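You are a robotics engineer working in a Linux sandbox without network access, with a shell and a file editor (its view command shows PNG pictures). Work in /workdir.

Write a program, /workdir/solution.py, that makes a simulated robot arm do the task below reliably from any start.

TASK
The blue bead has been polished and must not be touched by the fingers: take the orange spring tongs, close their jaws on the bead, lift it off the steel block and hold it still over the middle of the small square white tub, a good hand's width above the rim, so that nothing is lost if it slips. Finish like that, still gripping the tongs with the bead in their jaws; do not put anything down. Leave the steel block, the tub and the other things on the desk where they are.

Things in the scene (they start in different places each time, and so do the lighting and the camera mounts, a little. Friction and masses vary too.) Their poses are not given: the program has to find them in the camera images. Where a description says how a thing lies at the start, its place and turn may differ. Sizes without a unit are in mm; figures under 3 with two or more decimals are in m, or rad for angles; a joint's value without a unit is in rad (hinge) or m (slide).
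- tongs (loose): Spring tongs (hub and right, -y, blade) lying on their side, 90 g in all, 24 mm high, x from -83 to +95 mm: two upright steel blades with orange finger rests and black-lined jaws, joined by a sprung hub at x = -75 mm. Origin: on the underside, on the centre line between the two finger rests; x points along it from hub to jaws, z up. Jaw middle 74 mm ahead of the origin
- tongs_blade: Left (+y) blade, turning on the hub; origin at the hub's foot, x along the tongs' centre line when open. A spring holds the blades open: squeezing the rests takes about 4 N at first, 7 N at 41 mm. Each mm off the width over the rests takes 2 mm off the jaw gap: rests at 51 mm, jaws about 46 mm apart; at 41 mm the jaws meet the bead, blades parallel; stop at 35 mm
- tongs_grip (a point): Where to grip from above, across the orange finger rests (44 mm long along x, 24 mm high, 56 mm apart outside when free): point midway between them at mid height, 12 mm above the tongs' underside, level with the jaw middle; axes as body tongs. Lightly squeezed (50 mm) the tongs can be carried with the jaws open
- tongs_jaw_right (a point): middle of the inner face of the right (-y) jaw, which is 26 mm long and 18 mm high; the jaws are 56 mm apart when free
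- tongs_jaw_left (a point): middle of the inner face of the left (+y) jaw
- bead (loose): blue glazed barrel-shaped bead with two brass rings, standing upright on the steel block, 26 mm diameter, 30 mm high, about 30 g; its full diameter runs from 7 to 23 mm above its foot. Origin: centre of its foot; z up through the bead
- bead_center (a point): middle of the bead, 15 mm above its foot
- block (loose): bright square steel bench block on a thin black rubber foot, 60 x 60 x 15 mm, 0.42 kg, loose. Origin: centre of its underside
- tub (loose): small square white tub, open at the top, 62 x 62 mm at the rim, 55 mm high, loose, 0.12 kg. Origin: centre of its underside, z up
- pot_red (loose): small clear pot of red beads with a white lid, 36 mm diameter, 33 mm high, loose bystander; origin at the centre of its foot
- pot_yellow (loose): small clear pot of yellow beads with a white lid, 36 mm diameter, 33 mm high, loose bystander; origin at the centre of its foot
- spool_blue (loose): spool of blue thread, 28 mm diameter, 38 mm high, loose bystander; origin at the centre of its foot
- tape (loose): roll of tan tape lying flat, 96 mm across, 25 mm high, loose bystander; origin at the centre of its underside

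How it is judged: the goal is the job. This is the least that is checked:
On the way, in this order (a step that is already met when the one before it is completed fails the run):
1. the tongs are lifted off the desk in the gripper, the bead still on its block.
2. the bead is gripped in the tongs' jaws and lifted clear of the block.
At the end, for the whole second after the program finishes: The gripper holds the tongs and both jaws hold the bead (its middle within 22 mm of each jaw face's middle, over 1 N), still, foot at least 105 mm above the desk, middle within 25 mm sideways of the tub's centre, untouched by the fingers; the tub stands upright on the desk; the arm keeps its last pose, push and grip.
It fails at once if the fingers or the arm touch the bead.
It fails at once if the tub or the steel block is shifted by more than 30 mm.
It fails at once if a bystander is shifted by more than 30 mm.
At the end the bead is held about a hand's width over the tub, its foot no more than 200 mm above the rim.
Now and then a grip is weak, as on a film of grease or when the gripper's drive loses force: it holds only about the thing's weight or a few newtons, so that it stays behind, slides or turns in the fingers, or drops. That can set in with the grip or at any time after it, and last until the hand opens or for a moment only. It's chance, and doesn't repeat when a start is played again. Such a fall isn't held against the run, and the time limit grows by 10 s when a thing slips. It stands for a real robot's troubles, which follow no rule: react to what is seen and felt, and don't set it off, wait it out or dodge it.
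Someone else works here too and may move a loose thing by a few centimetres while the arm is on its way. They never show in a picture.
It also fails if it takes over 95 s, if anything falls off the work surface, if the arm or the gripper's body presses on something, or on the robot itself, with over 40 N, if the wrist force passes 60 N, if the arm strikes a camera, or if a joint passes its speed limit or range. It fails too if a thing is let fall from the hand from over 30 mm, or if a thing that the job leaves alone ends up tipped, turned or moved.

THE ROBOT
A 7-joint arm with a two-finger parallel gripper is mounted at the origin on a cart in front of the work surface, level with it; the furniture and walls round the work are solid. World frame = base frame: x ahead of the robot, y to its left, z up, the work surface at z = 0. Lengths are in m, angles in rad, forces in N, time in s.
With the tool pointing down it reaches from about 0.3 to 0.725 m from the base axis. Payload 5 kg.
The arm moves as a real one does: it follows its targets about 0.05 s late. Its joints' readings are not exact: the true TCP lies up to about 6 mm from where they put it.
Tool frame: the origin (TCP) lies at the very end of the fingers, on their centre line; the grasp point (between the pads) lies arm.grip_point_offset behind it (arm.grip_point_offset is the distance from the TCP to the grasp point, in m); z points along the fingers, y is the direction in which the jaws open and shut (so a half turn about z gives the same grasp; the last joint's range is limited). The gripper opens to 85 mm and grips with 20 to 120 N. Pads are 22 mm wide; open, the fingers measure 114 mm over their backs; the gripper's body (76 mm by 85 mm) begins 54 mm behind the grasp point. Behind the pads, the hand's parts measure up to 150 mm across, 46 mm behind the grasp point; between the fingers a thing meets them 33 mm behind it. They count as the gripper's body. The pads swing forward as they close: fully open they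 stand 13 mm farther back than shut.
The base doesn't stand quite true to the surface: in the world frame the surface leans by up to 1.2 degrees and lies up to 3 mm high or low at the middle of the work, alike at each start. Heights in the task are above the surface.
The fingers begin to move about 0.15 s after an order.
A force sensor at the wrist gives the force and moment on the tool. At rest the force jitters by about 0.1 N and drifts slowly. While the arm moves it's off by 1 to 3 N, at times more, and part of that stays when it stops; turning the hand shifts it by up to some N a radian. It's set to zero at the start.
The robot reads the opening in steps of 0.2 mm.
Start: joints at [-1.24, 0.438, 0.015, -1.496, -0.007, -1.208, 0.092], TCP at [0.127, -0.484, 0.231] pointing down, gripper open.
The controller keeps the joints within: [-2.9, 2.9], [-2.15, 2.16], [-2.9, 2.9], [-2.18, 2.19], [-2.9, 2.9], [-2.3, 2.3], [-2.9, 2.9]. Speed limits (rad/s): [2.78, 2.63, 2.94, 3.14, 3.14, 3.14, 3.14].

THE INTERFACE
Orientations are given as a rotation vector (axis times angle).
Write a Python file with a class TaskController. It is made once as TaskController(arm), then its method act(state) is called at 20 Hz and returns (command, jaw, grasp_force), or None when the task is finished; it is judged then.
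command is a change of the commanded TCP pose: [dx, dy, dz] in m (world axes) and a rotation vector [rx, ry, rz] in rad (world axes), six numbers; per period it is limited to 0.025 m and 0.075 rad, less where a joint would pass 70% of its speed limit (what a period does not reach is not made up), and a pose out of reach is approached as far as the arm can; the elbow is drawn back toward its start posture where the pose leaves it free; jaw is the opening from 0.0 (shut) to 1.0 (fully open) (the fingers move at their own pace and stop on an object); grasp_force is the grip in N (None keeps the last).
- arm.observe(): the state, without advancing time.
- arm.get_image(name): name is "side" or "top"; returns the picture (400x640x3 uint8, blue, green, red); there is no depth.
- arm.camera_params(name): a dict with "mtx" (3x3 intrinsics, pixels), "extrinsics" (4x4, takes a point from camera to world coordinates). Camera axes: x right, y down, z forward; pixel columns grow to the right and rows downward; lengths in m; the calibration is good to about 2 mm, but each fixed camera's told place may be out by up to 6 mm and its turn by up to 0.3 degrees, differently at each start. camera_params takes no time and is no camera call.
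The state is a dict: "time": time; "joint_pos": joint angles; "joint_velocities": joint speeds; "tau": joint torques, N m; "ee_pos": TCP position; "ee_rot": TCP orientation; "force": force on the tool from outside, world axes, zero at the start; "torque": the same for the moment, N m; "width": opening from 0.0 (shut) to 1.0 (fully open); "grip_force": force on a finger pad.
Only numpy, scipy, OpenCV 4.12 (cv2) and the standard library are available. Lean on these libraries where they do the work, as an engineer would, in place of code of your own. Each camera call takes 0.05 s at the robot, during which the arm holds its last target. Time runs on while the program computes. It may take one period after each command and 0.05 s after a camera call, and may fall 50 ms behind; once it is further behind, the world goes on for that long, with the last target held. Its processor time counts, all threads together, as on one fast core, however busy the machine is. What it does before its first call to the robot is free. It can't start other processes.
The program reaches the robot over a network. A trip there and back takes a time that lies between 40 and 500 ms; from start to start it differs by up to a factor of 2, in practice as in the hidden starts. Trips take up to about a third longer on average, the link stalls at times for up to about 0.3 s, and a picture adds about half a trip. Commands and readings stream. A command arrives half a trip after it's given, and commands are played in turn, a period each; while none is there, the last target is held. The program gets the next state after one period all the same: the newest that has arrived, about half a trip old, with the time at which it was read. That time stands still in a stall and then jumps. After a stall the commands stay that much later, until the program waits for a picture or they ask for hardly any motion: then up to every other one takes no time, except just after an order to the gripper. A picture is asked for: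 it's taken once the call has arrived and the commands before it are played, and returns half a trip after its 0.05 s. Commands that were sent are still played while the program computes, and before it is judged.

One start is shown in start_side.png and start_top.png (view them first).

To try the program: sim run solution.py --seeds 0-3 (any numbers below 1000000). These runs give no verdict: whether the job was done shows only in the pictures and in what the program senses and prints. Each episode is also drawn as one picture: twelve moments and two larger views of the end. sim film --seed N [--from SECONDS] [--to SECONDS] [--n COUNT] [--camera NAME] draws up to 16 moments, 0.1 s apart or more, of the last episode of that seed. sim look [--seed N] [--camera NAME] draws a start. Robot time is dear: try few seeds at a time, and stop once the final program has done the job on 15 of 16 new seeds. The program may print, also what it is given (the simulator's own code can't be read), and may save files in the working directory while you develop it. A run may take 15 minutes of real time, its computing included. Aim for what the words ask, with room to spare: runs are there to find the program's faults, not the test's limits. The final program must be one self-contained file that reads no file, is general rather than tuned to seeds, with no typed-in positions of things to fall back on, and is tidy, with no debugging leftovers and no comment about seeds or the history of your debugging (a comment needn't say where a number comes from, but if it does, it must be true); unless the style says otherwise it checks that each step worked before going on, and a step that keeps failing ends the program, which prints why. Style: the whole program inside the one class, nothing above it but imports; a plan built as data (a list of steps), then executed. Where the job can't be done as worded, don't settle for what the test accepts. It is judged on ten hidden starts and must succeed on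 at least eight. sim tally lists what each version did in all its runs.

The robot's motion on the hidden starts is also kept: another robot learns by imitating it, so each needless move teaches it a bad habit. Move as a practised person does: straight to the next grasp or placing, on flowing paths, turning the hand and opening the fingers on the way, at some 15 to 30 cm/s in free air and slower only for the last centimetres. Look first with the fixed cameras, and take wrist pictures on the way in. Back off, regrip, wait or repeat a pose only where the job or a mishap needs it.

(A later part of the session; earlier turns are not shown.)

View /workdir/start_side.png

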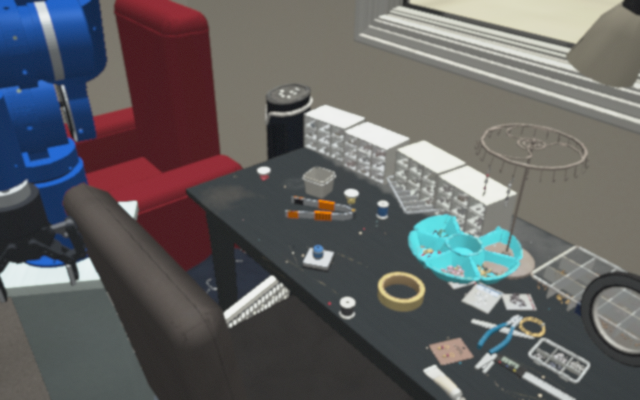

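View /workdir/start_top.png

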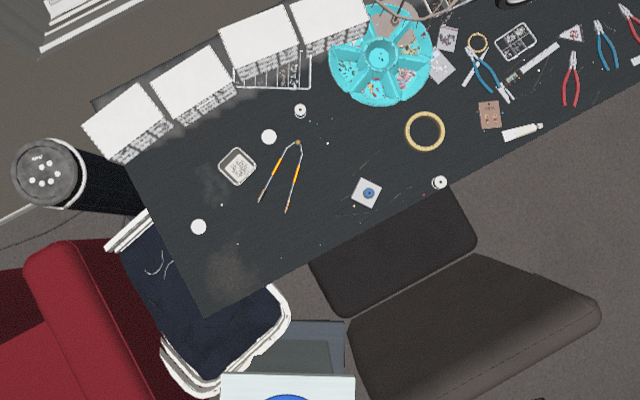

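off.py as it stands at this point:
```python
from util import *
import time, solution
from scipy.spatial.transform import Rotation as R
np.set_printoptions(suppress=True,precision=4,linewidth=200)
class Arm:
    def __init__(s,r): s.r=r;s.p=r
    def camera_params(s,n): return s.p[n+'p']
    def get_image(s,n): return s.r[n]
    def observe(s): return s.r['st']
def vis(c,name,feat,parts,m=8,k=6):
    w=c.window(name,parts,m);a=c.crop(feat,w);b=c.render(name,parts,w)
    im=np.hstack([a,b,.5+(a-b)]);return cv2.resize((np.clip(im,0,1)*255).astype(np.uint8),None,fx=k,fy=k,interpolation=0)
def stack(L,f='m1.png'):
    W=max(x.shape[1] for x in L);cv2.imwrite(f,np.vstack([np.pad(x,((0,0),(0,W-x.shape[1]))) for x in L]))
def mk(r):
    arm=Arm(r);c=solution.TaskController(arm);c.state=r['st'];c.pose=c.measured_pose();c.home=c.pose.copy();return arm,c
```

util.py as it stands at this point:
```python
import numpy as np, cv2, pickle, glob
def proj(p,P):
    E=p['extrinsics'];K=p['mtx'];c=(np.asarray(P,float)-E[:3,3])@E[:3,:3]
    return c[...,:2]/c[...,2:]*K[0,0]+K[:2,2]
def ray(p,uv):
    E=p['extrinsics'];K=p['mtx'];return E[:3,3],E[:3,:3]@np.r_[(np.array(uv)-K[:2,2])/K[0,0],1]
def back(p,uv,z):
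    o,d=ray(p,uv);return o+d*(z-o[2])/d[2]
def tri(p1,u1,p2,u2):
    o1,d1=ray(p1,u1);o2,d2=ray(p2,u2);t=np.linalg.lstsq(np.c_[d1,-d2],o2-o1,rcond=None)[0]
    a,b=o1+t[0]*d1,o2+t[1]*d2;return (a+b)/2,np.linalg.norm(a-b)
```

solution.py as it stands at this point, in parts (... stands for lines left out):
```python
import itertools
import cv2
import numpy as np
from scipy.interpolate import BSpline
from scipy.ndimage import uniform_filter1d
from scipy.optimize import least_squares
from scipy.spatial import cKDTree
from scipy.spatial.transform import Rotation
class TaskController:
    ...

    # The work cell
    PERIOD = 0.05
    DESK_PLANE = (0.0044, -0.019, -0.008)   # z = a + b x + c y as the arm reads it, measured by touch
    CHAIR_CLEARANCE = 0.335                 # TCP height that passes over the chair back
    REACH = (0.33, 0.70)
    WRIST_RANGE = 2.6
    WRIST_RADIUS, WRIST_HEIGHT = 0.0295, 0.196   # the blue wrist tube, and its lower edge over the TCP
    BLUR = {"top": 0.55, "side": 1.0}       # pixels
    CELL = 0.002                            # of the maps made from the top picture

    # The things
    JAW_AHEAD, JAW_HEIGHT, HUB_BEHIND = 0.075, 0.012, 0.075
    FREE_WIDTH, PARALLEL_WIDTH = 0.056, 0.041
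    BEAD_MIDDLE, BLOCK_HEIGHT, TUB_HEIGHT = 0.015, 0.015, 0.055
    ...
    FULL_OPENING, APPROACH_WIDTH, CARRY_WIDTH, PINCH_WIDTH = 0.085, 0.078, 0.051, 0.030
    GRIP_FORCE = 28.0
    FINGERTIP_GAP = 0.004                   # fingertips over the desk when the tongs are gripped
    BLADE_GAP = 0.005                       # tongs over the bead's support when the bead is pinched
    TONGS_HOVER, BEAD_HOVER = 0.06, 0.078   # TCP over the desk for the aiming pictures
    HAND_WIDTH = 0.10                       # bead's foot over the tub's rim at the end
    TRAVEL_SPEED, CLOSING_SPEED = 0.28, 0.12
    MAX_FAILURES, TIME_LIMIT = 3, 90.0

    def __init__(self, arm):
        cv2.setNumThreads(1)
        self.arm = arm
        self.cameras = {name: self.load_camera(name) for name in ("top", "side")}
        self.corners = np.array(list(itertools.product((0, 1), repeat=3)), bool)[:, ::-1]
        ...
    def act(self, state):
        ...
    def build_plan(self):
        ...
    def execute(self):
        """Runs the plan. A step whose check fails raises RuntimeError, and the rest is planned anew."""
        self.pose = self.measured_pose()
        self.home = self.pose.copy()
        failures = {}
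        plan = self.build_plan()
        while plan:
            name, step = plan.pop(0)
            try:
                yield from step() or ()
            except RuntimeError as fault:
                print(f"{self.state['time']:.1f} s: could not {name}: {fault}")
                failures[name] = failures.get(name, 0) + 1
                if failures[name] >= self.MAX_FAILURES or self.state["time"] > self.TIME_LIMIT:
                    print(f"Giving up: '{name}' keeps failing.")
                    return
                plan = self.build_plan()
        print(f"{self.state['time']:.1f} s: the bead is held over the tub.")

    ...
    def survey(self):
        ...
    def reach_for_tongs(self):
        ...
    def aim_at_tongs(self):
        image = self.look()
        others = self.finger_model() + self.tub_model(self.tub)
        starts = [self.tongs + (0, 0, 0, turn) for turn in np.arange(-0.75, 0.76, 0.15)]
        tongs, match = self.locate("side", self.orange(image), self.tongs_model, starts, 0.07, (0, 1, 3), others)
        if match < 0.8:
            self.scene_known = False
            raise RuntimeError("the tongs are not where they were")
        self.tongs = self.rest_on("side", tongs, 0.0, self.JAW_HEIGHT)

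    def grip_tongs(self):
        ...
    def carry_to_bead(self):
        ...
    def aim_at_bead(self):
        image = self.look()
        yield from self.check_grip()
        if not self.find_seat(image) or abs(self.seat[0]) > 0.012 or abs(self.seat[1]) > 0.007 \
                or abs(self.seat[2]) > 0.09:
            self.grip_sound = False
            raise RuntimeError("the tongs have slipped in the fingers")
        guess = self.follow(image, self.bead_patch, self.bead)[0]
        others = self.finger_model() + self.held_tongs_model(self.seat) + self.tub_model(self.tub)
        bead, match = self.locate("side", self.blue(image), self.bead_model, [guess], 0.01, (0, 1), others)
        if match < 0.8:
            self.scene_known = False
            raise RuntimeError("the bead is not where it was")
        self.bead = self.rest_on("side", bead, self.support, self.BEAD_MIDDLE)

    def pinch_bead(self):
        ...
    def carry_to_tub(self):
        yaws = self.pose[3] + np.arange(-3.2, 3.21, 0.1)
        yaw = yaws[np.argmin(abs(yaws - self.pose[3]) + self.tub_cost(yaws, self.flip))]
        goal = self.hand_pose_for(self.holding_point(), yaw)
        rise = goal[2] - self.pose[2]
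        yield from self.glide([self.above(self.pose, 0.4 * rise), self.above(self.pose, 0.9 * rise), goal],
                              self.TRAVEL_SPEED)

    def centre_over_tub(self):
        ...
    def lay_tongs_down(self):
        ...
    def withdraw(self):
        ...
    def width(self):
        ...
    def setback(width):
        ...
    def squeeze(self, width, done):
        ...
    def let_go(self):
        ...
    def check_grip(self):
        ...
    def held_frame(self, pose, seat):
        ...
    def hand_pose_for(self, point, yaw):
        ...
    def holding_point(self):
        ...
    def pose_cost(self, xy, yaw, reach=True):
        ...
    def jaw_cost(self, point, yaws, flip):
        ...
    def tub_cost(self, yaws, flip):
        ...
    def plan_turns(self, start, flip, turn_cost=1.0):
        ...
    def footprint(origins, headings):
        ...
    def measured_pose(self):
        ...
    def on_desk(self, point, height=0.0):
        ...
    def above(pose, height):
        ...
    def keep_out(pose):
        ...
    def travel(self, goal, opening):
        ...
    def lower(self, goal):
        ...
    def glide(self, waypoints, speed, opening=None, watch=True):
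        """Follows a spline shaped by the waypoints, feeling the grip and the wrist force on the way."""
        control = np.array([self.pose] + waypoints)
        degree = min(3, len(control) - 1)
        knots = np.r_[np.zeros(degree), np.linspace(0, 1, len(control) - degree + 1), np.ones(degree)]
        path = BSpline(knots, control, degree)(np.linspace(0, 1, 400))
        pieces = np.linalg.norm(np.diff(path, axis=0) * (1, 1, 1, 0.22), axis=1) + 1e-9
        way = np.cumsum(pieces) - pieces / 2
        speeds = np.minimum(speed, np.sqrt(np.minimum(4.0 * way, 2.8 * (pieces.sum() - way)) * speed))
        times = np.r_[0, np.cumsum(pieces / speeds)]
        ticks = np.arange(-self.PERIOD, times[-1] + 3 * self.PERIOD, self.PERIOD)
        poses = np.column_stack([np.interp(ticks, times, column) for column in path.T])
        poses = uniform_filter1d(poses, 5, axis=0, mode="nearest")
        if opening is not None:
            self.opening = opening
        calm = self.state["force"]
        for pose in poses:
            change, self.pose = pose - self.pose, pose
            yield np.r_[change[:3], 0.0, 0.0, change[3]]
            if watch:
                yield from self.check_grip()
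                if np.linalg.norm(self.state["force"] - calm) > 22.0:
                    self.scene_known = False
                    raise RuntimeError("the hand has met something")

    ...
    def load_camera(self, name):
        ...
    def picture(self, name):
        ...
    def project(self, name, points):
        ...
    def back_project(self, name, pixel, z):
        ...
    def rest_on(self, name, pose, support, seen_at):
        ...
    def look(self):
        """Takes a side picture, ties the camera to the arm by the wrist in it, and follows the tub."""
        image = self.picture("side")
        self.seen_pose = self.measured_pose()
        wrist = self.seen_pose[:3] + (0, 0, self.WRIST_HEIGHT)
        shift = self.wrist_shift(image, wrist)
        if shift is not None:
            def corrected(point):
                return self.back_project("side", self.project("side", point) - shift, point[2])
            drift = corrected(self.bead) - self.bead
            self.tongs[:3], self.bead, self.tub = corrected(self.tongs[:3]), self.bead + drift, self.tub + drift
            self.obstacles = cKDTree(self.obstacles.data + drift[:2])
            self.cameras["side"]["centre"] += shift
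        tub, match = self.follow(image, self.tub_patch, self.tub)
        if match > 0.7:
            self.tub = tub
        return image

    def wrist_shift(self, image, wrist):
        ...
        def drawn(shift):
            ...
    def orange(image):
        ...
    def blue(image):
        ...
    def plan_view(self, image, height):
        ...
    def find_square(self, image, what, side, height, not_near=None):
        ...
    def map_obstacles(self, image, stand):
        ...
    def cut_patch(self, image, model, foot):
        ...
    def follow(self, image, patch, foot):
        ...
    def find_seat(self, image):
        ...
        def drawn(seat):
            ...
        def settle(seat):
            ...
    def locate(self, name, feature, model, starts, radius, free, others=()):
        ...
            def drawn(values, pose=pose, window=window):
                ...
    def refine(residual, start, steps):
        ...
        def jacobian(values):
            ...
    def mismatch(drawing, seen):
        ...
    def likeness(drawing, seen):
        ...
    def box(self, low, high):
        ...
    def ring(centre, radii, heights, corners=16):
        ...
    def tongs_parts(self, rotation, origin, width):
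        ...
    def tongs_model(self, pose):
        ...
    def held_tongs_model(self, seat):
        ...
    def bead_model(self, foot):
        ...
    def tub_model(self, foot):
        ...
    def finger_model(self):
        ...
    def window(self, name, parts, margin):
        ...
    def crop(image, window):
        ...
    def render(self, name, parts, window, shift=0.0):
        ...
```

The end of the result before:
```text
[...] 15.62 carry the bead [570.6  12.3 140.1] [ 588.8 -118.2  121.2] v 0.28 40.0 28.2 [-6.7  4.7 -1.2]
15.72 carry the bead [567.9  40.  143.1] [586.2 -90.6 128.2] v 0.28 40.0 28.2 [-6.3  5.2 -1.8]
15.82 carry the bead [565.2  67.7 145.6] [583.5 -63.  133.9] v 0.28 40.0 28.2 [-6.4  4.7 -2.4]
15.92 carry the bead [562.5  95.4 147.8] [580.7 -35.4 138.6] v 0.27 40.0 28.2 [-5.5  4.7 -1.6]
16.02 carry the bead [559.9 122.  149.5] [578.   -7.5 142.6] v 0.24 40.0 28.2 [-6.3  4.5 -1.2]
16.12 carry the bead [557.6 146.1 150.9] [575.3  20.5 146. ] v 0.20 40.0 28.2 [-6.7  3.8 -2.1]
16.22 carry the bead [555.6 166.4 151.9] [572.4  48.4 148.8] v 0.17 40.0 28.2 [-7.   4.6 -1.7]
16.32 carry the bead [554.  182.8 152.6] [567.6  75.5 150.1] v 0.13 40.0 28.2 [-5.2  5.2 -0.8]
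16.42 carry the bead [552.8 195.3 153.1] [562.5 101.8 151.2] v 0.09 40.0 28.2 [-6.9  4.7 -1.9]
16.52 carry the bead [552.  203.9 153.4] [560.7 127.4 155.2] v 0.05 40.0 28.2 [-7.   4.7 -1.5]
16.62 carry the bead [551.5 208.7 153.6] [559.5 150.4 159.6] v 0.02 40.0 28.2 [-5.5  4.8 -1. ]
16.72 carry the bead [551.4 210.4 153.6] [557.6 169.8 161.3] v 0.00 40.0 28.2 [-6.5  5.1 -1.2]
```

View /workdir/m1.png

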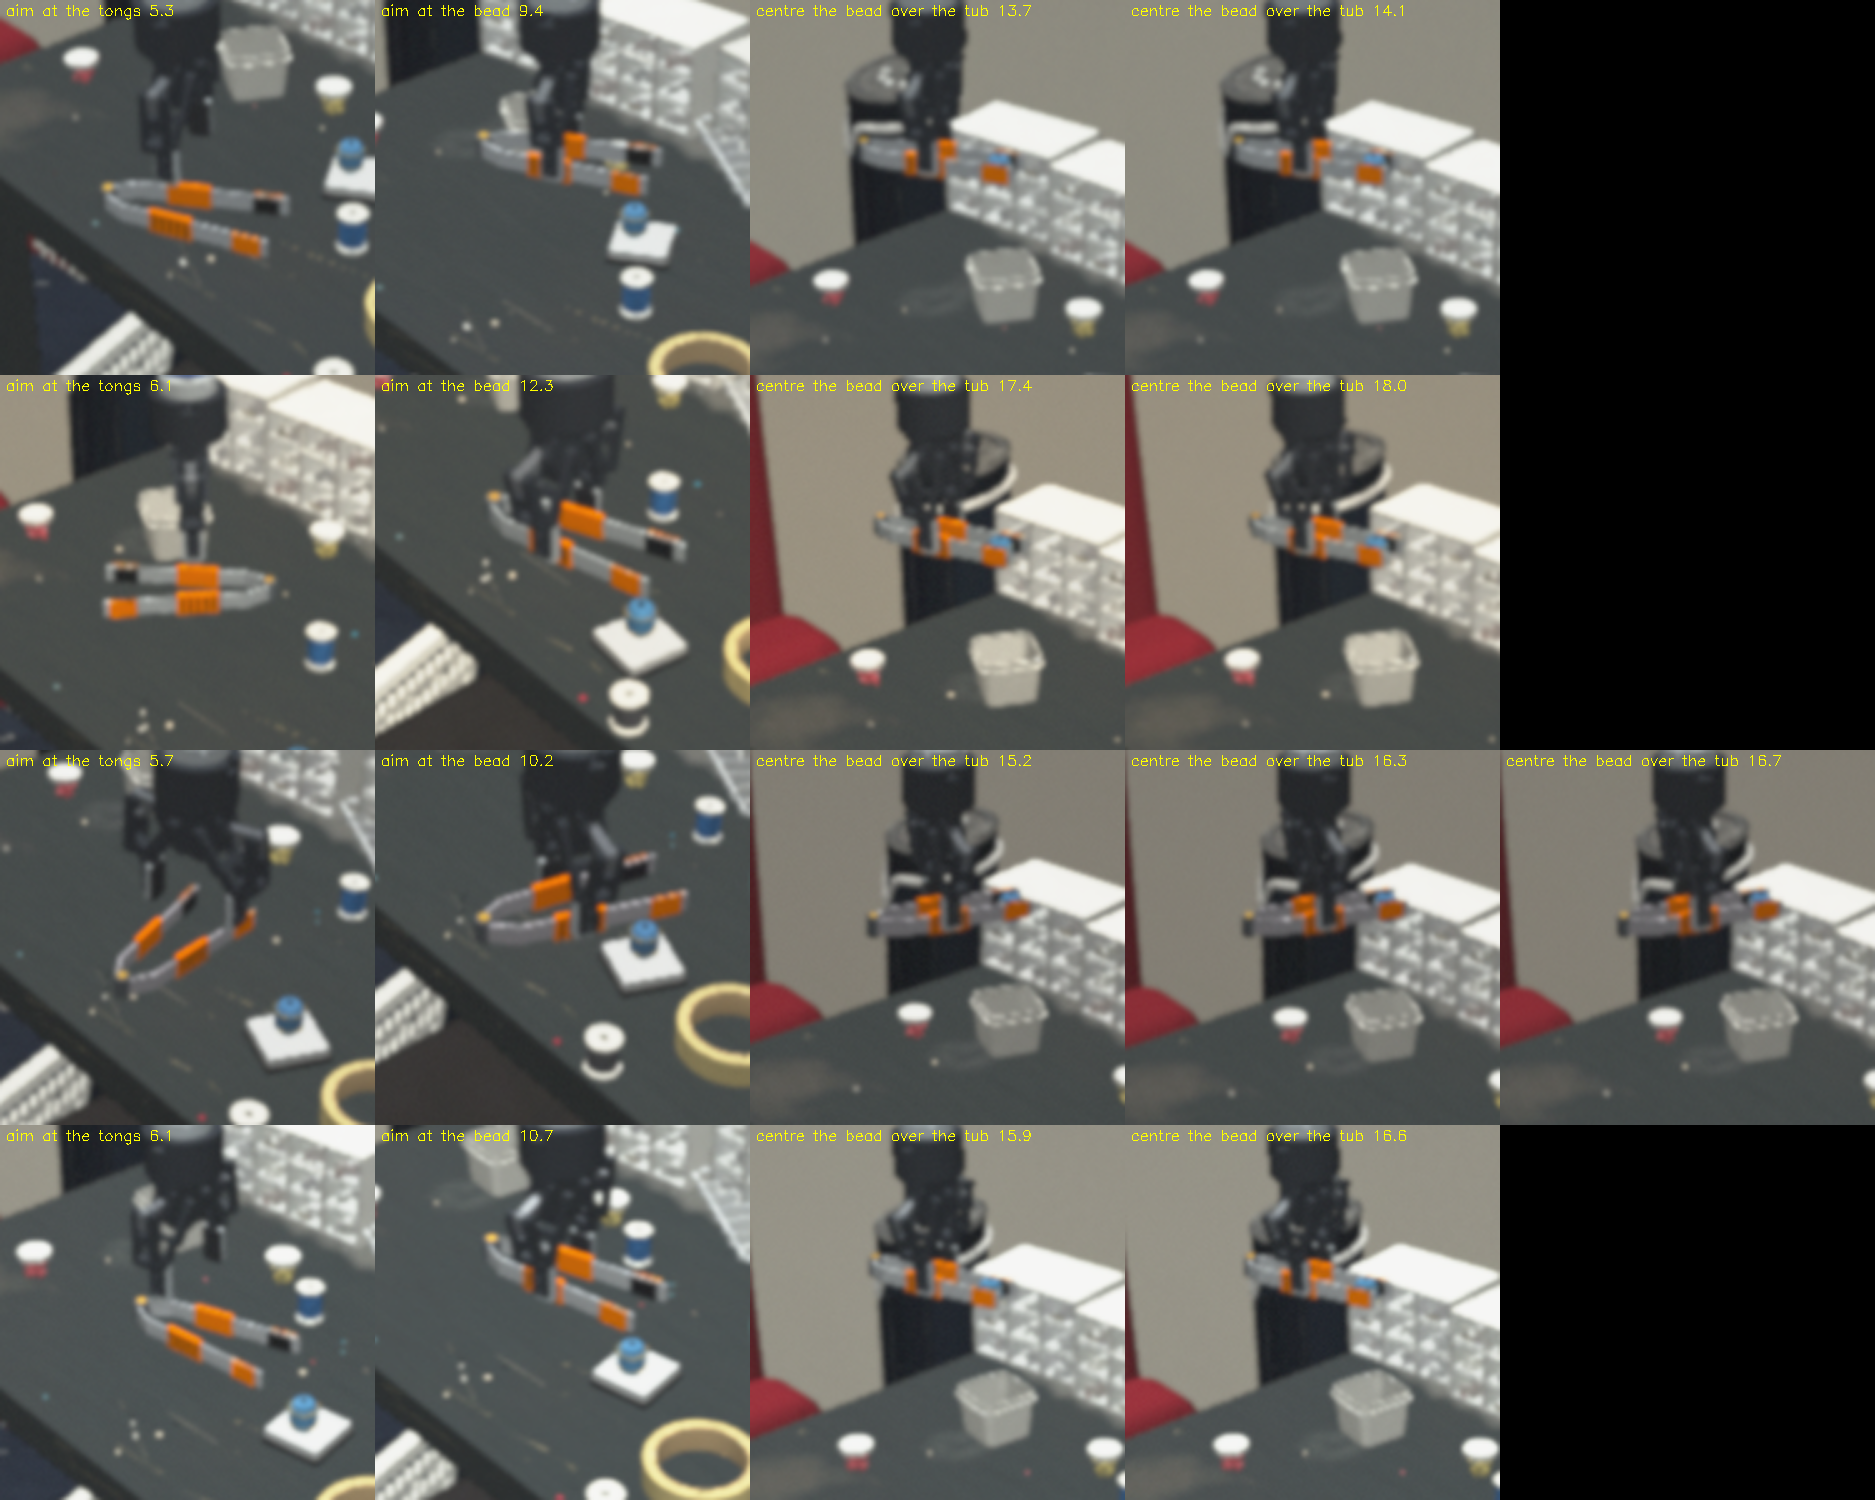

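```bash
cd /workdir; python3 - <<'E'
from off import *
for f in sorted(glob.glob('data/r_*')):
    d=pickle.load(open(f,'rb'));L=d['log'];print(f)
    for r in d['pics'][2:-1]:
        t=r['st']['time'];z=R.from_rotvec(r['st']['ee_rot']).as_matrix()[:,2]
        prev=[l for l in L if l['time']<t-.01][-1];nxt=[l for l in L if l['time']>t+.2][:1]
        print(r['tag'],round(t,2),'tilt',z[:2],'qd',abs(r['st']['joint_velocities']).max().round(3),'last',round(prev['time'],2),[R.from_rotvec(l['ee_rot']).as_matrix()[:2,2] for l in nxt])
d=pickle.load(open('data/r_1799218732_2922.pkl','rb'))
for l in d['log']:
    if 7<l['time']<8.6 or 11<l['time']<14.3: print(round(l['time'],2),R.from_rotvec(l['ee_rot']).as_matrix()[:2,2],l['ee_pos'])
E
```

```text
data/r_1799218730_2920.pkl
aim at the tongs 5.28 tilt [ 0.0012 -0.0024] qd 0.009 last 4.79 [array([ 0.0015, -0.0015])]
aim at the bead 9.42 tilt [-0.0015 -0.0013] qd 0.004 last 8.93 [array([-0.0012,  0.0001])]
centre the bead over the tub 13.65 tilt [-0.0004 -0.0007] qd 0.003 last 13.17 []
centre the bead over the tub 14.14 tilt [-0.0005 -0.0008] qd 0.002 last 13.17 []
data/r_1799218732_2922.pkl
aim at the tongs 6.14 tilt [ 0.0021 -0.002 ] qd 0.007 last 5.53 [array([ 0.0014, -0.0015])]
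aim at the bead 12.26 tilt [-0.0013 -0.0034] qd 0.005 last 11.65 [array([-0.0006, -0.0033])]
centre the bead over the tub 17.43 tilt [0.0007 0.001 ] qd 0.027 last 16.82 []
centre the bead over the tub 18.03 tilt [0.0009 0.0002] qd 0.002 last 16.82 []
data/r_1799218732_2923.pkl
aim at the tongs 5.72 tilt [ 0.0011 -0.0029] qd 0.011 last 5.25 [array([ 0.0012, -0.0022])]
aim at the bead 10.23 tilt [-0.0029 -0.0006] qd 0.012 last 9.77 [array([-0.0013, -0.0021])]
centre the bead over the tub 15.15 tilt [-0.0003  0.0002] qd 0.004 last 14.68 [array([-0.0004,  0.0001])]
centre the bead over the tub 16.27 tilt [-0.0005 -0.0002] qd 0.002 last 15.79 []
centre the bead over the tub 16.73 tilt [-0.0005 -0.0003] qd 0.002 last 15.79 []
data/r_1799218733_2921.pkl
aim at the tongs 6.12 tilt [ 0.0021 -0.0017] qd 0.005 last 5.43 [array([ 0.0003, -0.0009])]
aim at the bead 10.71 tilt [-0.0019  0.0017] qd 0.005 last 10.03 [array([-0.0012,  0.0017])]
centre the bead over the tub 15.9 tilt [0.0002 0.0004] qd 0.002 last 15.22 []
centre the bead over the tub 16.59 tilt [-0.0005  0.0003] qd 0.011 last 15.22 []
7.05 [0.0022 0.0002] [0.614  0.0576 0.0456]
7.1 [0.0026 0.0005] [0.6145 0.0562 0.0416]
7.15 [0.003  0.0008] [0.615  0.0549 0.0369]
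7.2 [0.003  0.0008] [0.6154 0.0538 0.0316]
7.25 [0.0028 0.0007] [0.6156 0.0533 0.0261]
7.3 [0.0025 0.0005] [0.6156 0.0533 0.0208]
7.35 [0.0022 0.0005] [0.6156 0.0537 0.0159]
7.4 [0.002  0.0006] [0.6155 0.0542 0.0115]
7.45 [0.0019 0.0007] [0.6154 0.0547 0.0078]
7.5 [0.0017 0.0007] [0.6152 0.055  0.0046]
7.55 [0.001  0.0006] [0.6146 0.0552 0.0017]
7.6 [0.0004 0.0003] [ 0.6142  0.055  -0.0008]
7.65 [0.0002 0.0001] [ 0.614   0.0549 -0.0028]
7.7 [-0.0002  0.    ] [ 0.6137  0.0548 -0.0044]
7.75 [-0.0008 -0.0002] [ 0.6133  0.0547 -0.0058]
7.8 [-0.0016 -0.0003] [ 0.6129  0.0546 -0.0067]
7.85 [-0.0024 -0.0004] [ 0.6124  0.0546 -0.0074]
7.9 [-0.0031 -0.0005] [ 0.6119  0.0546 -0.0078]
7.95 [-0.0037 -0.0006] [ 0.6115  0.0545 -0.0079]
8.0 [-0.0043 -0.0007] [ 0.6111  0.0545 -0.008 ]
8.05 [-0.0044 -0.0007] [ 0.611   0.0545 -0.008 ]
8.1 [-0.0034 -0.0005] [ 0.6115  0.0546 -0.0077]
8.15 [-0.0021 -0.0004] [ 0.6123  0.0546 -0.0074]
8.2 [-0.0011 -0.0002] [ 0.6129  0.0547 -0.0072]
8.25 [-0.0006 -0.    ] [ 0.6132  0.0547 -0.007 ]
8.3 [-0.0004  0.    ] [ 0.6134  0.0548 -0.0071]
8.35 [-0.0002  0.    ] [ 0.6135  0.0548 -0.0071]
8.4 [ 0.0004 -0.0001] [ 0.6138  0.0547 -0.0068]
8.45 [ 0.001  -0.0001] [ 0.6141  0.0547 -0.0066]
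8.5 [ 0.001  -0.0001] [ 0.614   0.0547 -0.0066]
8.55 [ 0.0011 -0.0001] [ 0.614   0.0547 -0.0066]
11.05 [ 0.0101 -0.0034] [ 0.602  -0.1448  0.0946]
11.1 [ 0.0102 -0.0043] [ 0.6012 -0.1509  0.095 ]
11.15 [ 0.0095 -0.0048] [ 0.6001 -0.1568  0.0948]
11.2 [ 0.0093 -0.005 ] [ 0.5994 -0.1627  0.0944]
11.25 [ 0.0094 -0.005 ] [ 0.5991 -0.1685  0.0939]
11.3 [ 0.0095 -0.0049] [ 0.5988 -0.1742  0.0932]
11.35 [ 0.0094 -0.0048] [ 0.5985 -0.1795  0.0924]
11.4 [ 0.0092 -0.0045] [ 0.598  -0.1844  0.0914]
11.45 [ 0.0091 -0.0045] [ 0.5977 -0.1889  0.0904]
11.5 [ 0.009  -0.0045] [ 0.5974 -0.1929  0.0895]
11.55 [ 0.0089 -0.0045] [ 0.5971 -0.1965  0.0884]
11.6 [ 0.0089 -0.004 ] [ 0.597  -0.1992  0.0874]
11.65 [ 0.0088 -0.003 ] [ 0.5971 -0.2008  0.0864]
12.37 [-0.0009 -0.0034] [ 0.5939 -0.2099  0.074 ]
12.42 [-0.0007 -0.0034] [ 0.594  -0.21    0.0741]
12.47 [-0.0006 -0.0033] [ 0.594  -0.2099  0.074 ]
12.52 [-0.0002 -0.0029] [ 0.5943 -0.2095  0.0741]
12.57 [ 0.0004 -0.0021] [ 0.5947 -0.2088  0.0741]
12.62 [ 0.0009 -0.0014] [ 0.5951 -0.2082  0.0741]
12.67 [ 0.0013 -0.0009] [ 0.5953 -0.2078  0.0741]
12.72 [ 0.0013 -0.0006] [ 0.5954 -0.2075  0.0741]
12.77 [0.0012 0.0009] [ 0.5954 -0.2071  0.0736]
12.82 [0.0011 0.0054] [ 0.5953 -0.2055  0.0728]
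12.87 [0.0013 0.0073] [ 0.5952 -0.2052  0.0722]
12.92 [0.0015 0.0062] [ 0.5948 -0.2065  0.0718]
12.97 [0.0014 0.0037] [ 0.594  -0.2085  0.071 ]
13.02 [0.0012 0.0012] [ 0.5932 -0.2104  0.0697]
13.07 [ 0.0011 -0.0004] [ 0.5926 -0.2116  0.0678]
13.12 [ 0.0016 -0.0012] [ 0.5925 -0.2121  0.065 ]
13.17 [ 0.0023 -0.0011] [ 0.5929 -0.2119  0.0615]
13.22 [ 0.0027 -0.0007] [ 0.5932 -0.2115  0.0571]
13.27 [ 0.0029 -0.0003] [ 0.5936 -0.2112  0.0524]
13.32 [0.0027 0.0001] [ 0.5937 -0.2109  0.0473]
13.37 [0.0022 0.0002] [ 0.5937 -0.2109  0.0423]
13.42 [0.0015 0.0002] [ 0.5934 -0.2109  0.0375]
13.47 [0.0008 0.0002] [ 0.5931 -0.211   0.0333]
13.52 [0.0002 0.0002] [ 0.5928 -0.211   0.0297]
13.57 [-0.0002  0.0003] [ 0.5925 -0.211   0.0266]
13.62 [-0.0007  0.0003] [ 0.5922 -0.2109  0.024 ]
13.67 [-0.0011  0.0004] [ 0.5918 -0.2107  0.0217]
13.72 [-0.0018  0.0006] [ 0.5914 -0.2105  0.0199]
13.77 [-0.0027  0.0008] [ 0.5909 -0.2102  0.0183]
13.82 [-0.0039  0.0011] [ 0.5902 -0.21    0.0171]
13.87 [-0.0045  0.0012] [ 0.5899 -0.2099  0.0164]
13.92 [-0.0036  0.001 ] [ 0.5903 -0.2101  0.0163]
13.97 [-0.0021  0.0005] [ 0.591  -0.2104  0.0167]
14.02 [-0.001   0.0001] [ 0.5916 -0.2107  0.0171]
14.07 [-0.0002 -0.    ] [ 0.592  -0.2108  0.0174]
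14.12 [ 0.0001 -0.0002] [ 0.5921 -0.211   0.0175]
14.17 [ 0.0002 -0.0001] [ 0.5921 -0.2109  0.0176]
14.22 [ 0.0002 -0.0001] [ 0.5921 -0.2109  0.0175]
14.27 [ 0.0001 -0.0001] [ 0.5922 -0.2109  0.0175]
```

```bash
cd /workdir; python3 - <<'E'
s=open('/workdir/solution.py').read()
s=s.replace("0.0295, 0.196 ","0.0295, 0.1975")
s=s.replace("image = self.look()","image = yield from self.look()")
s=s.replace('''follows the tub."""
''','''follows the tub."""
        for _ in range(self.SETTLING):
            yield np.zeros(6)
''')
s=s.replace('''    MAX_FAILURES''','''    SETTLING = 4                            # periods for the arm to catch up before a picture
    MAX_FAILURES''',1)
s=s.replace('''        yield from self.glide([self.above(self.pose, 0.4 * rise), self.above(self.pose, 0.9 * rise), goal],
                              self.TRAVEL_SPEED)''','''        via = [self.above(self.pose, 0.4 * rise), self.above(self.pose, 0.9 * rise), goal]
        yield from self.glide(via + [goal], self.TRAVEL_SPEED)''')
s=s.replace("via = [self.above(self.pose, 0.4 * rise), self.above(self.pose, 0.9 * rise), goal]","via = [self.above(self.pose, 0.4 * rise), self.above(self.pose, 0.85 * rise), (self.pose + goal) / 2]\n        via[-1][2] = goal[2]")
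s=s.replace("(1, 1, 1, 0.22)","(1, 1, 1, 0.2)")
open('/workdir/solution.py','w').write(s)
E
mkdir -p old; mv data/r_* old; cat solution.py devtail.py > dev.py; sim run dev.py --seeds 4-11 | sed 's/array//g' | grep -v -e drawn -e printed:
```

```text
seed 4: ran (18.94 s, 0.53 s of it while the program computed)
  peaks (forces smoothed over 0.04 s; joint_speed as a share of its limit): {'wrist_N': 9.91, 'joint_speed': 0.18}
      0.0-0.8 survey the desk w85.1 f0.0 (([ 0.5714,  0.0823, -0.0071,  0.4003]), ([ 0.685 , -0.1943,  0.0079]), ([ 0.568 ,  0.268 , -0.0085])) lag [-0.   0.  -0.  -0.1] [0.95, 0.94, 0.98]
      5.4-6.1 aim at the tongs w78.0 f0.0 [ 0.5733  0.0745 -0.0071  0.412 ] lag [ 0.4 -1.2  1.  -0.5] [[-2.6, -1.9], ('f', 0.39), 0.96]
      10.4-11.1 aim at the bead w51.0 f4.5 (([ 0.6886, -0.1986,  0.0079]), ([ 0.    , -0.002 ,  0.0477])) lag [-0.6  0.3  0.5  0.4] [[0.4, 0.9], ('f', 1.0), ('f', 0.95), 0.97]
      15.8-16.5 centre the bead over the tub w40.4 f28.2 (([ 0.5745,  0.258 , -0.0085]), ([-0.    , -0.0021,  0.0753]), ([0.5021, 0.2381, 0.1569, 0.312 ])) lag [-0.   1.1  0.8  2.4] [[-0.5, -0.5], ('f', 1.0)]
    16.5 s: the bead is held over the tub.
    /workdir/data/r_1799218844_3060.pkl
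seed 5: ran (18.27 s, 0.51 s of it while the program computed)
  peaks (forces smoothed over 0.04 s; joint_speed as a share of its limit): {'wrist_N': 8.71, 'joint_speed': 0.19}
      0.0-0.9 survey the desk w85.1 f0.0 (([ 0.5917, -0.1167, -0.0059,  5.954 ]), ([0.5831, 0.0944, 0.0076]), ([ 0.626 , -0.252 , -0.0055])) lag [-0.  -0.1  0.  -0.1] [0.93, 0.93, 0.98]
      5.0-5.7 aim at the tongs w78.0 f0.0 [ 0.5918 -0.1209 -0.0059  5.9504] lag [ 0.2 -1.2  1.  -0.1] [[-0.0, -1.3], ('f', 1.0), 0.97]
      9.8-10.6 aim at the bead w51.0 f4.3 (([0.5811, 0.0908, 0.0076]), ([-0.0033, -0.0022,  0.0487])) lag [-0.4 -1.   0.6 -1.8] [[0.6, 0.6], ('f', 0.95), ('f', 0.98), 0.98]
      14.9-15.7 centre the bead over the tub w40.4 f28.7 (([ 0.6262, -0.2577, -0.0055]), ([-0.0039, -0.0032,  0.0577]), ([ 0.5545, -0.2386,  0.1602, -0.2328])) lag [ 0.4 -0.2  0.4  1.5] [[-1.2, -0.7], ('f', 0.95)]
    15.7 s: the bead is held over the tub.
    /workdir/data/r_1799218842_3058.pkl
seed 6: ran (18.52 s, 0.49 s of it while the program computed)
  peaks (forces smoothed over 0.04 s; joint_speed as a share of its limit): {'wrist_N': 9.15, 'joint_speed': 0.27}
      0.0-1.1 survey the desk w85.1 f0.0 (([ 0.4781,  0.0648, -0.0052,  5.5213]), ([0.6355, 0.0702, 0.0068]), ([ 0.586 , -0.112 , -0.0058])) lag [-0.   0.   0.  -0.1] [0.95, 0.95, 0.99]
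      5.3-6.2 aim at the tongs w78.0 f0.0 [ 0.4787  0.0668 -0.0052  5.5089] lag [-0.7 -1.3  0.5 -0.1] [[0.3, 0.5], ('f', 1.0), 0.97]
      10.0-10.9 aim at the bead w51.0 f4.4 (([0.6349, 0.0699, 0.0068]), ([-0.0013, -0.0015, -0.0177])) lag [-1.  -1.1  1.3 -0.5] [[0.0, -0.4], ('f', 1.0), ('f', 1.0), 0.99]
      14.8-15.7 centre the bead over the tub w40.0 f28.3 (([ 0.5862, -0.1126, -0.0058]), ([-0.0031, -0.0008,  0.0134]), ([ 0.5327, -0.0604,  0.1542, -0.7743])) lag [0.1 0.1 0.5 0.8] [[-0.4, -0.1], ('f', 1.0)]
    15.7 s: the bead is held over the tub.
    /workdir/data/r_1799218843_3057.pkl
seed 7: ran (20.22 s, 0.47 s of it while the program computed)
  peaks (forces smoothed over 0.04 s; joint_speed as a share of its limit): {'wrist_N': 9.78, 'joint_speed': 0.27}
      0.0-1.3 survey the desk w85.1 f0.0 (([ 0.5886, -0.0636, -0.0063,  5.1545]), ([ 0.6231, -0.2497,  0.0096]), ([ 0.55  ,  0.282 , -0.0083])) lag [ 0.  -0.1  0.  -0. ] [0.94, 0.9, 0.99]
      5.3-6.2 aim at the tongs w78.0 f0.0 [ 0.5897 -0.0633 -0.0063  5.1422] lag [ 0.1 -1.   0.7 -0.4] [[-0.0, -0.0], ('f', 1.0), 0.98]
      10.2-11.1 aim at the bead w51.0 f4.3 (([ 0.6235, -0.2492,  0.0095]), ([-0.0009, -0.0005, -0.0281])) lag [ 0.5 -1.   1.1  0.1] [[-0.2, 0.2], ('f', 1.0), ('f', 1.0), 0.99]
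      16.2-17.2 centre the bead over the tub w40.0 f28.3 (([ 0.5497,  0.2857, -0.0083]), ([-0.0038,  0.0001,  0.028 ]), ([ 0.4961,  0.333 ,  0.15  , -0.741 ])) lag [-0.2  0.9  0.5  2.1] [[0.4, 0.4], ('f', 1.0)]
    17.2 s: the bead is held over the tub.
    /workdir/data/r_1799218844_3056.pkl
seed 8: ran (19.97 s, 0.52 s of it while the program computed)
  peaks (forces smoothed over 0.04 s; joint_speed as a share of its limit): {'wrist_N': 9.27, 'joint_speed': 0.39}; upsets: ['tongs was moved 16 mm at 5.4 s']
      0.0-1.1 survey the desk w85.1 f0.0 (([ 0.579 ,  0.1239, -0.0076,  3.8165]), ([0.7004, 0.1242, 0.0051]), ([ 0.612 , -0.14  , -0.0061])) lag [ 0.   0.  -0.   0.1] [0.91, 0.95, 0.94]
      5.9-6.7 aim at the tongs w78.0 f0.0 [ 0.5849  0.1336 -0.0078  3.8248] lag [ 0.4 -1.2  0.9 -0.4] [[0.9, -0.7], ('f', 1.0), 0.96]
      11.3-12.1 aim at the bead w51.0 f4.3 (([0.6982, 0.1226, 0.0052]), ([-0.0027, -0.0034, -0.0429])) lag [ 0.3 -0.9  1.1 -0.3] [[-0.1, 0.3], ('f', 1.0), ('f', 1.0), 0.95]
      16.3-17.2 centre the bead over the tub w40.2 f28.3 (([ 0.6106, -0.1417, -0.0061]), ([-0.0052, -0.0031, -0.0334]), ([ 0.5576, -0.0912,  0.1539,  2.3832])) lag [-0.2 -1.7  0.9 -2.4] [[-0.3, -0.2], ('f', 1.0)]
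    17.2 s: the bead is held over the tub.
    /workdir/data/r_1799218862_3088.pkl
seed 9: ran (19.09 s, 0.5 s of it while the program computed)
  peaks (forces smoothed over 0.04 s; joint_speed as a share of its limit): {'wrist_N': 10.87, 'joint_speed': 0.25}; upsets: ['tongs was moved 22 mm at 4.8 s']
      0.0-1.1 survey the desk w85.1 f0.0 (([ 0.5162, -0.0067, -0.0054,  0.1034]), ([0.7128, 0.113 , 0.005 ]), ([ 0.66  , -0.228 , -0.0063])) lag [-0.1  0.  -0.  -0.2] [0.94, 0.87, 0.99]
      5.3-6.1 aim at the tongs w78.0 f0.0 [ 0.4905 -0.019  -0.0048  0.0909] lag [-0.7 -1.1  0.5 -0.2] [[3.0, -0.4], ('f', 1.0), 0.98]
      10.3-11.1 aim at the bead w51.0 f4.4 (([0.7051, 0.1116, 0.0051]), ([-0.0003, -0.0014,  0.0166])) lag [-0.  -0.7  1.6 -0.5] [[-0.3, -0.0], ('f', 1.0), ('f', 1.0), 0.99]
      15.5-16.3 centre the bead over the tub w40.0 f28.4 (([ 0.6554, -0.229 , -0.0063]), ([-0.0018, -0.0018,  0.0314]), ([ 0.5795, -0.2353,  0.1561,  0.0909])) lag [0.4 0.4 0.4 1.5] [[-0.7, -0.1], ('f', 1.0)]
    16.3 s: the bead is held over the tub.
    /workdir/data/r_1799218861_3091.pkl
seed 10: ran (17.92 s, 0.53 s of it while the program computed)
  peaks (forces smoothed over 0.04 s; joint_speed as a share of its limit): {'wrist_N': 8.86, 'joint_speed': 0.26}
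      0.0-0.9 survey the desk w85.1 f0.0 (([ 0.6418,  0.0306, -0.008 ,  5.1431]), ([ 0.6351, -0.1917,  0.0089]), ([ 0.528 ,  0.088 , -0.0063])) lag [-0. -0.  0. -0.] [0.94, 0.96, 0.96]
      5.2-5.9 aim at the tongs w78.0 f0.0 [ 0.6392  0.024  -0.0079  5.1456] lag [ 0.3 -0.7  0.9 -0.3] [[0.3, -1.2], ('f', 1.0), 0.97]
      9.8-10.6 aim at the bead w51.0 f4.2 (([ 0.634 , -0.1959,  0.0089]), ([-0.0044, -0.0011, -0.0086])) lag [-0.6 -1.8  0.7 -2.5] [[-0.2, 0.1], ('f', 0.98), ('f', 1.0), 0.96]
      14.7-15.4 centre the bead over the tub w40.2 f28.0 (([ 0.5274,  0.0865, -0.0063]), ([-0.0074, -0.0019,  0.0325]), ([ 0.4701,  0.1255,  0.154 , -0.6375])) lag [-0.3 -1.2  1.4 -3.1] [[0.1, 0.8], ('f', 1.0)]
    15.4 s: the bead is held over the tub.
    /workdir/data/r_1799218862_3094.pkl
seed 11: ran (19.81 s, 0.49 s of it while the program computed)
  peaks (forces smoothed over 0.04 s; joint_speed as a share of its limit): {'wrist_N': 8.76, 'joint_speed': 0.25}
      0.0-1.0 survey the desk w85.1 f0.0 (([ 0.6199, -0.052 , -0.007 ,  3.7237]), ([0.6468, 0.1624, 0.0058]), ([ 0.602 , -0.186 , -0.0056])) lag [ 0. -0.  0.  0.] [0.94, 0.97, 0.96]
      5.4-6.2 aim at the tongs w78.0 f0.0 [ 0.6252 -0.0541 -0.007   3.7337] lag [ 0.2 -1.3  1.  -0.3] [[-2.1, -0.8], ('f', 1.0), 0.96]
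      11.1-11.9 aim at the bead w51.0 f4.3 (([0.6536, 0.1613, 0.0057]), ([-0.0015, -0.0029, -0.0516])) lag [ 0.5 -1.1  1.1 -0.5] [[-0.5, 0.8], ('f', 0.97), ('f', 1.0), 0.96]
      16.3-17.1 centre the bead over the tub w40.0 f28.5 (([ 0.6076, -0.1902, -0.0055]), ([-0.0032, -0.0023, -0.0355]), ([ 0.5545, -0.1385,  0.1533,  2.3921])) lag [ 0.1 -1.3  0.9 -1.7] [[0.1, -0.5], ('f', 0.97)]
    17.1 s: the bead is held over the tub.
    /workdir/data/r_1799218863_3097.pkl
8 run
```

```bash
cd /workdir; cat > t3.py <<'E'
from off import *
base=pickle.load(open('data/e1_2.pkl','rb'))['pics'][0]
o=[]
for s in range(100,160):
    r=dict(base,top=cv2.imread(f'looks/top_{s}.png'),side=cv2.imread(f'looks/side_{s}.png'));arm,c=mk(r);c.survey()
    f=c.tongs[:2]@[1,1j]+np.exp(1j*c.tongs[3])*np.array([.054j,-.054j]);f=np.c_[f.real,f.imag]
    o.append([c.obstacles.query(f)[0].min(),np.linalg.norm(f-c.tub[:2],axis=1).min()-.04,np.linalg.norm(f-c.bead[:2],axis=1).min()-.013])
print(np.sort(o,0)[:5]*1000)
E
python3 t3.py; python3 - <<'E'
from util import *
L=[]
for f in sorted(glob.glob('data/r_*')):
    r=pickle.load(open(f,'rb'))['pics'][-2];u=proj(r['sidep'],r['st']['ee_pos']+[.03,0,0])
    L.append(cv2.resize(cv2.getRectSubPix(r['side'],(90,50),(float(u[0]),float(u[1]))),None,fx=5,fy=5,interpolation=cv2.INTER_CUBIC))
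cv2.imwrite('m1.png',np.vstack([np.hstack(L[:4]),np.hstack(L[4:8])]))
E
```

View /workdir/m1.png

View /workdir/pics/film_12_8.png

```bash
cd /workdir; ls pics | grep film
```

```text
[[13.3078  8.2972 27.3275]
 [28.3671 12.7391 56.1357]
 [33.3812 25.7813 62.1372]
 [35.6602 26.3237 72.2348]
 [36.1732 27.8572 86.9718]]
```

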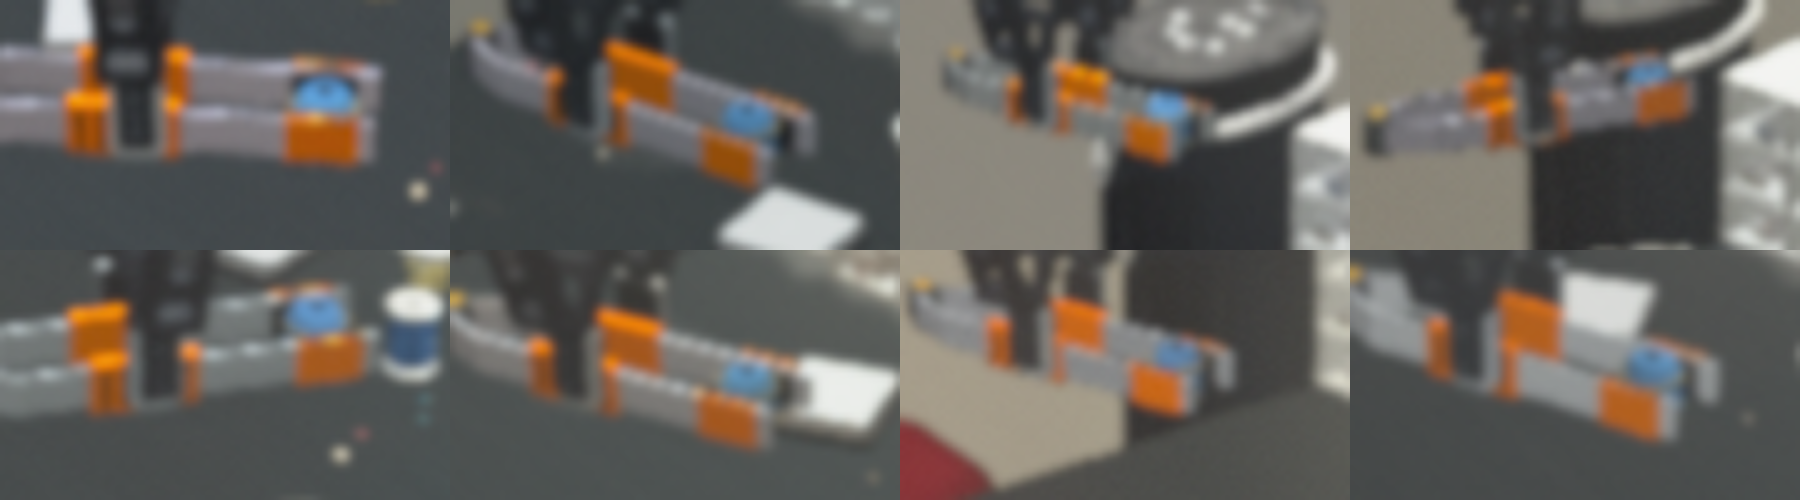

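```text
The path /workdir/pics/film_12_8.png does not exist. Please provide a valid path.
```

```text
film_10_0.png
film_10_1.png
film_10_2.png
film_10_3.png
film_18_10.png
film_18_11.png
film_18_4.png
film_18_5.png
film_18_6.png
film_18_7.png
film_18_8.png
film_18_9.png
film_3_0.png
film_6_1.png
film_6_2.png
film_6_3.png
```

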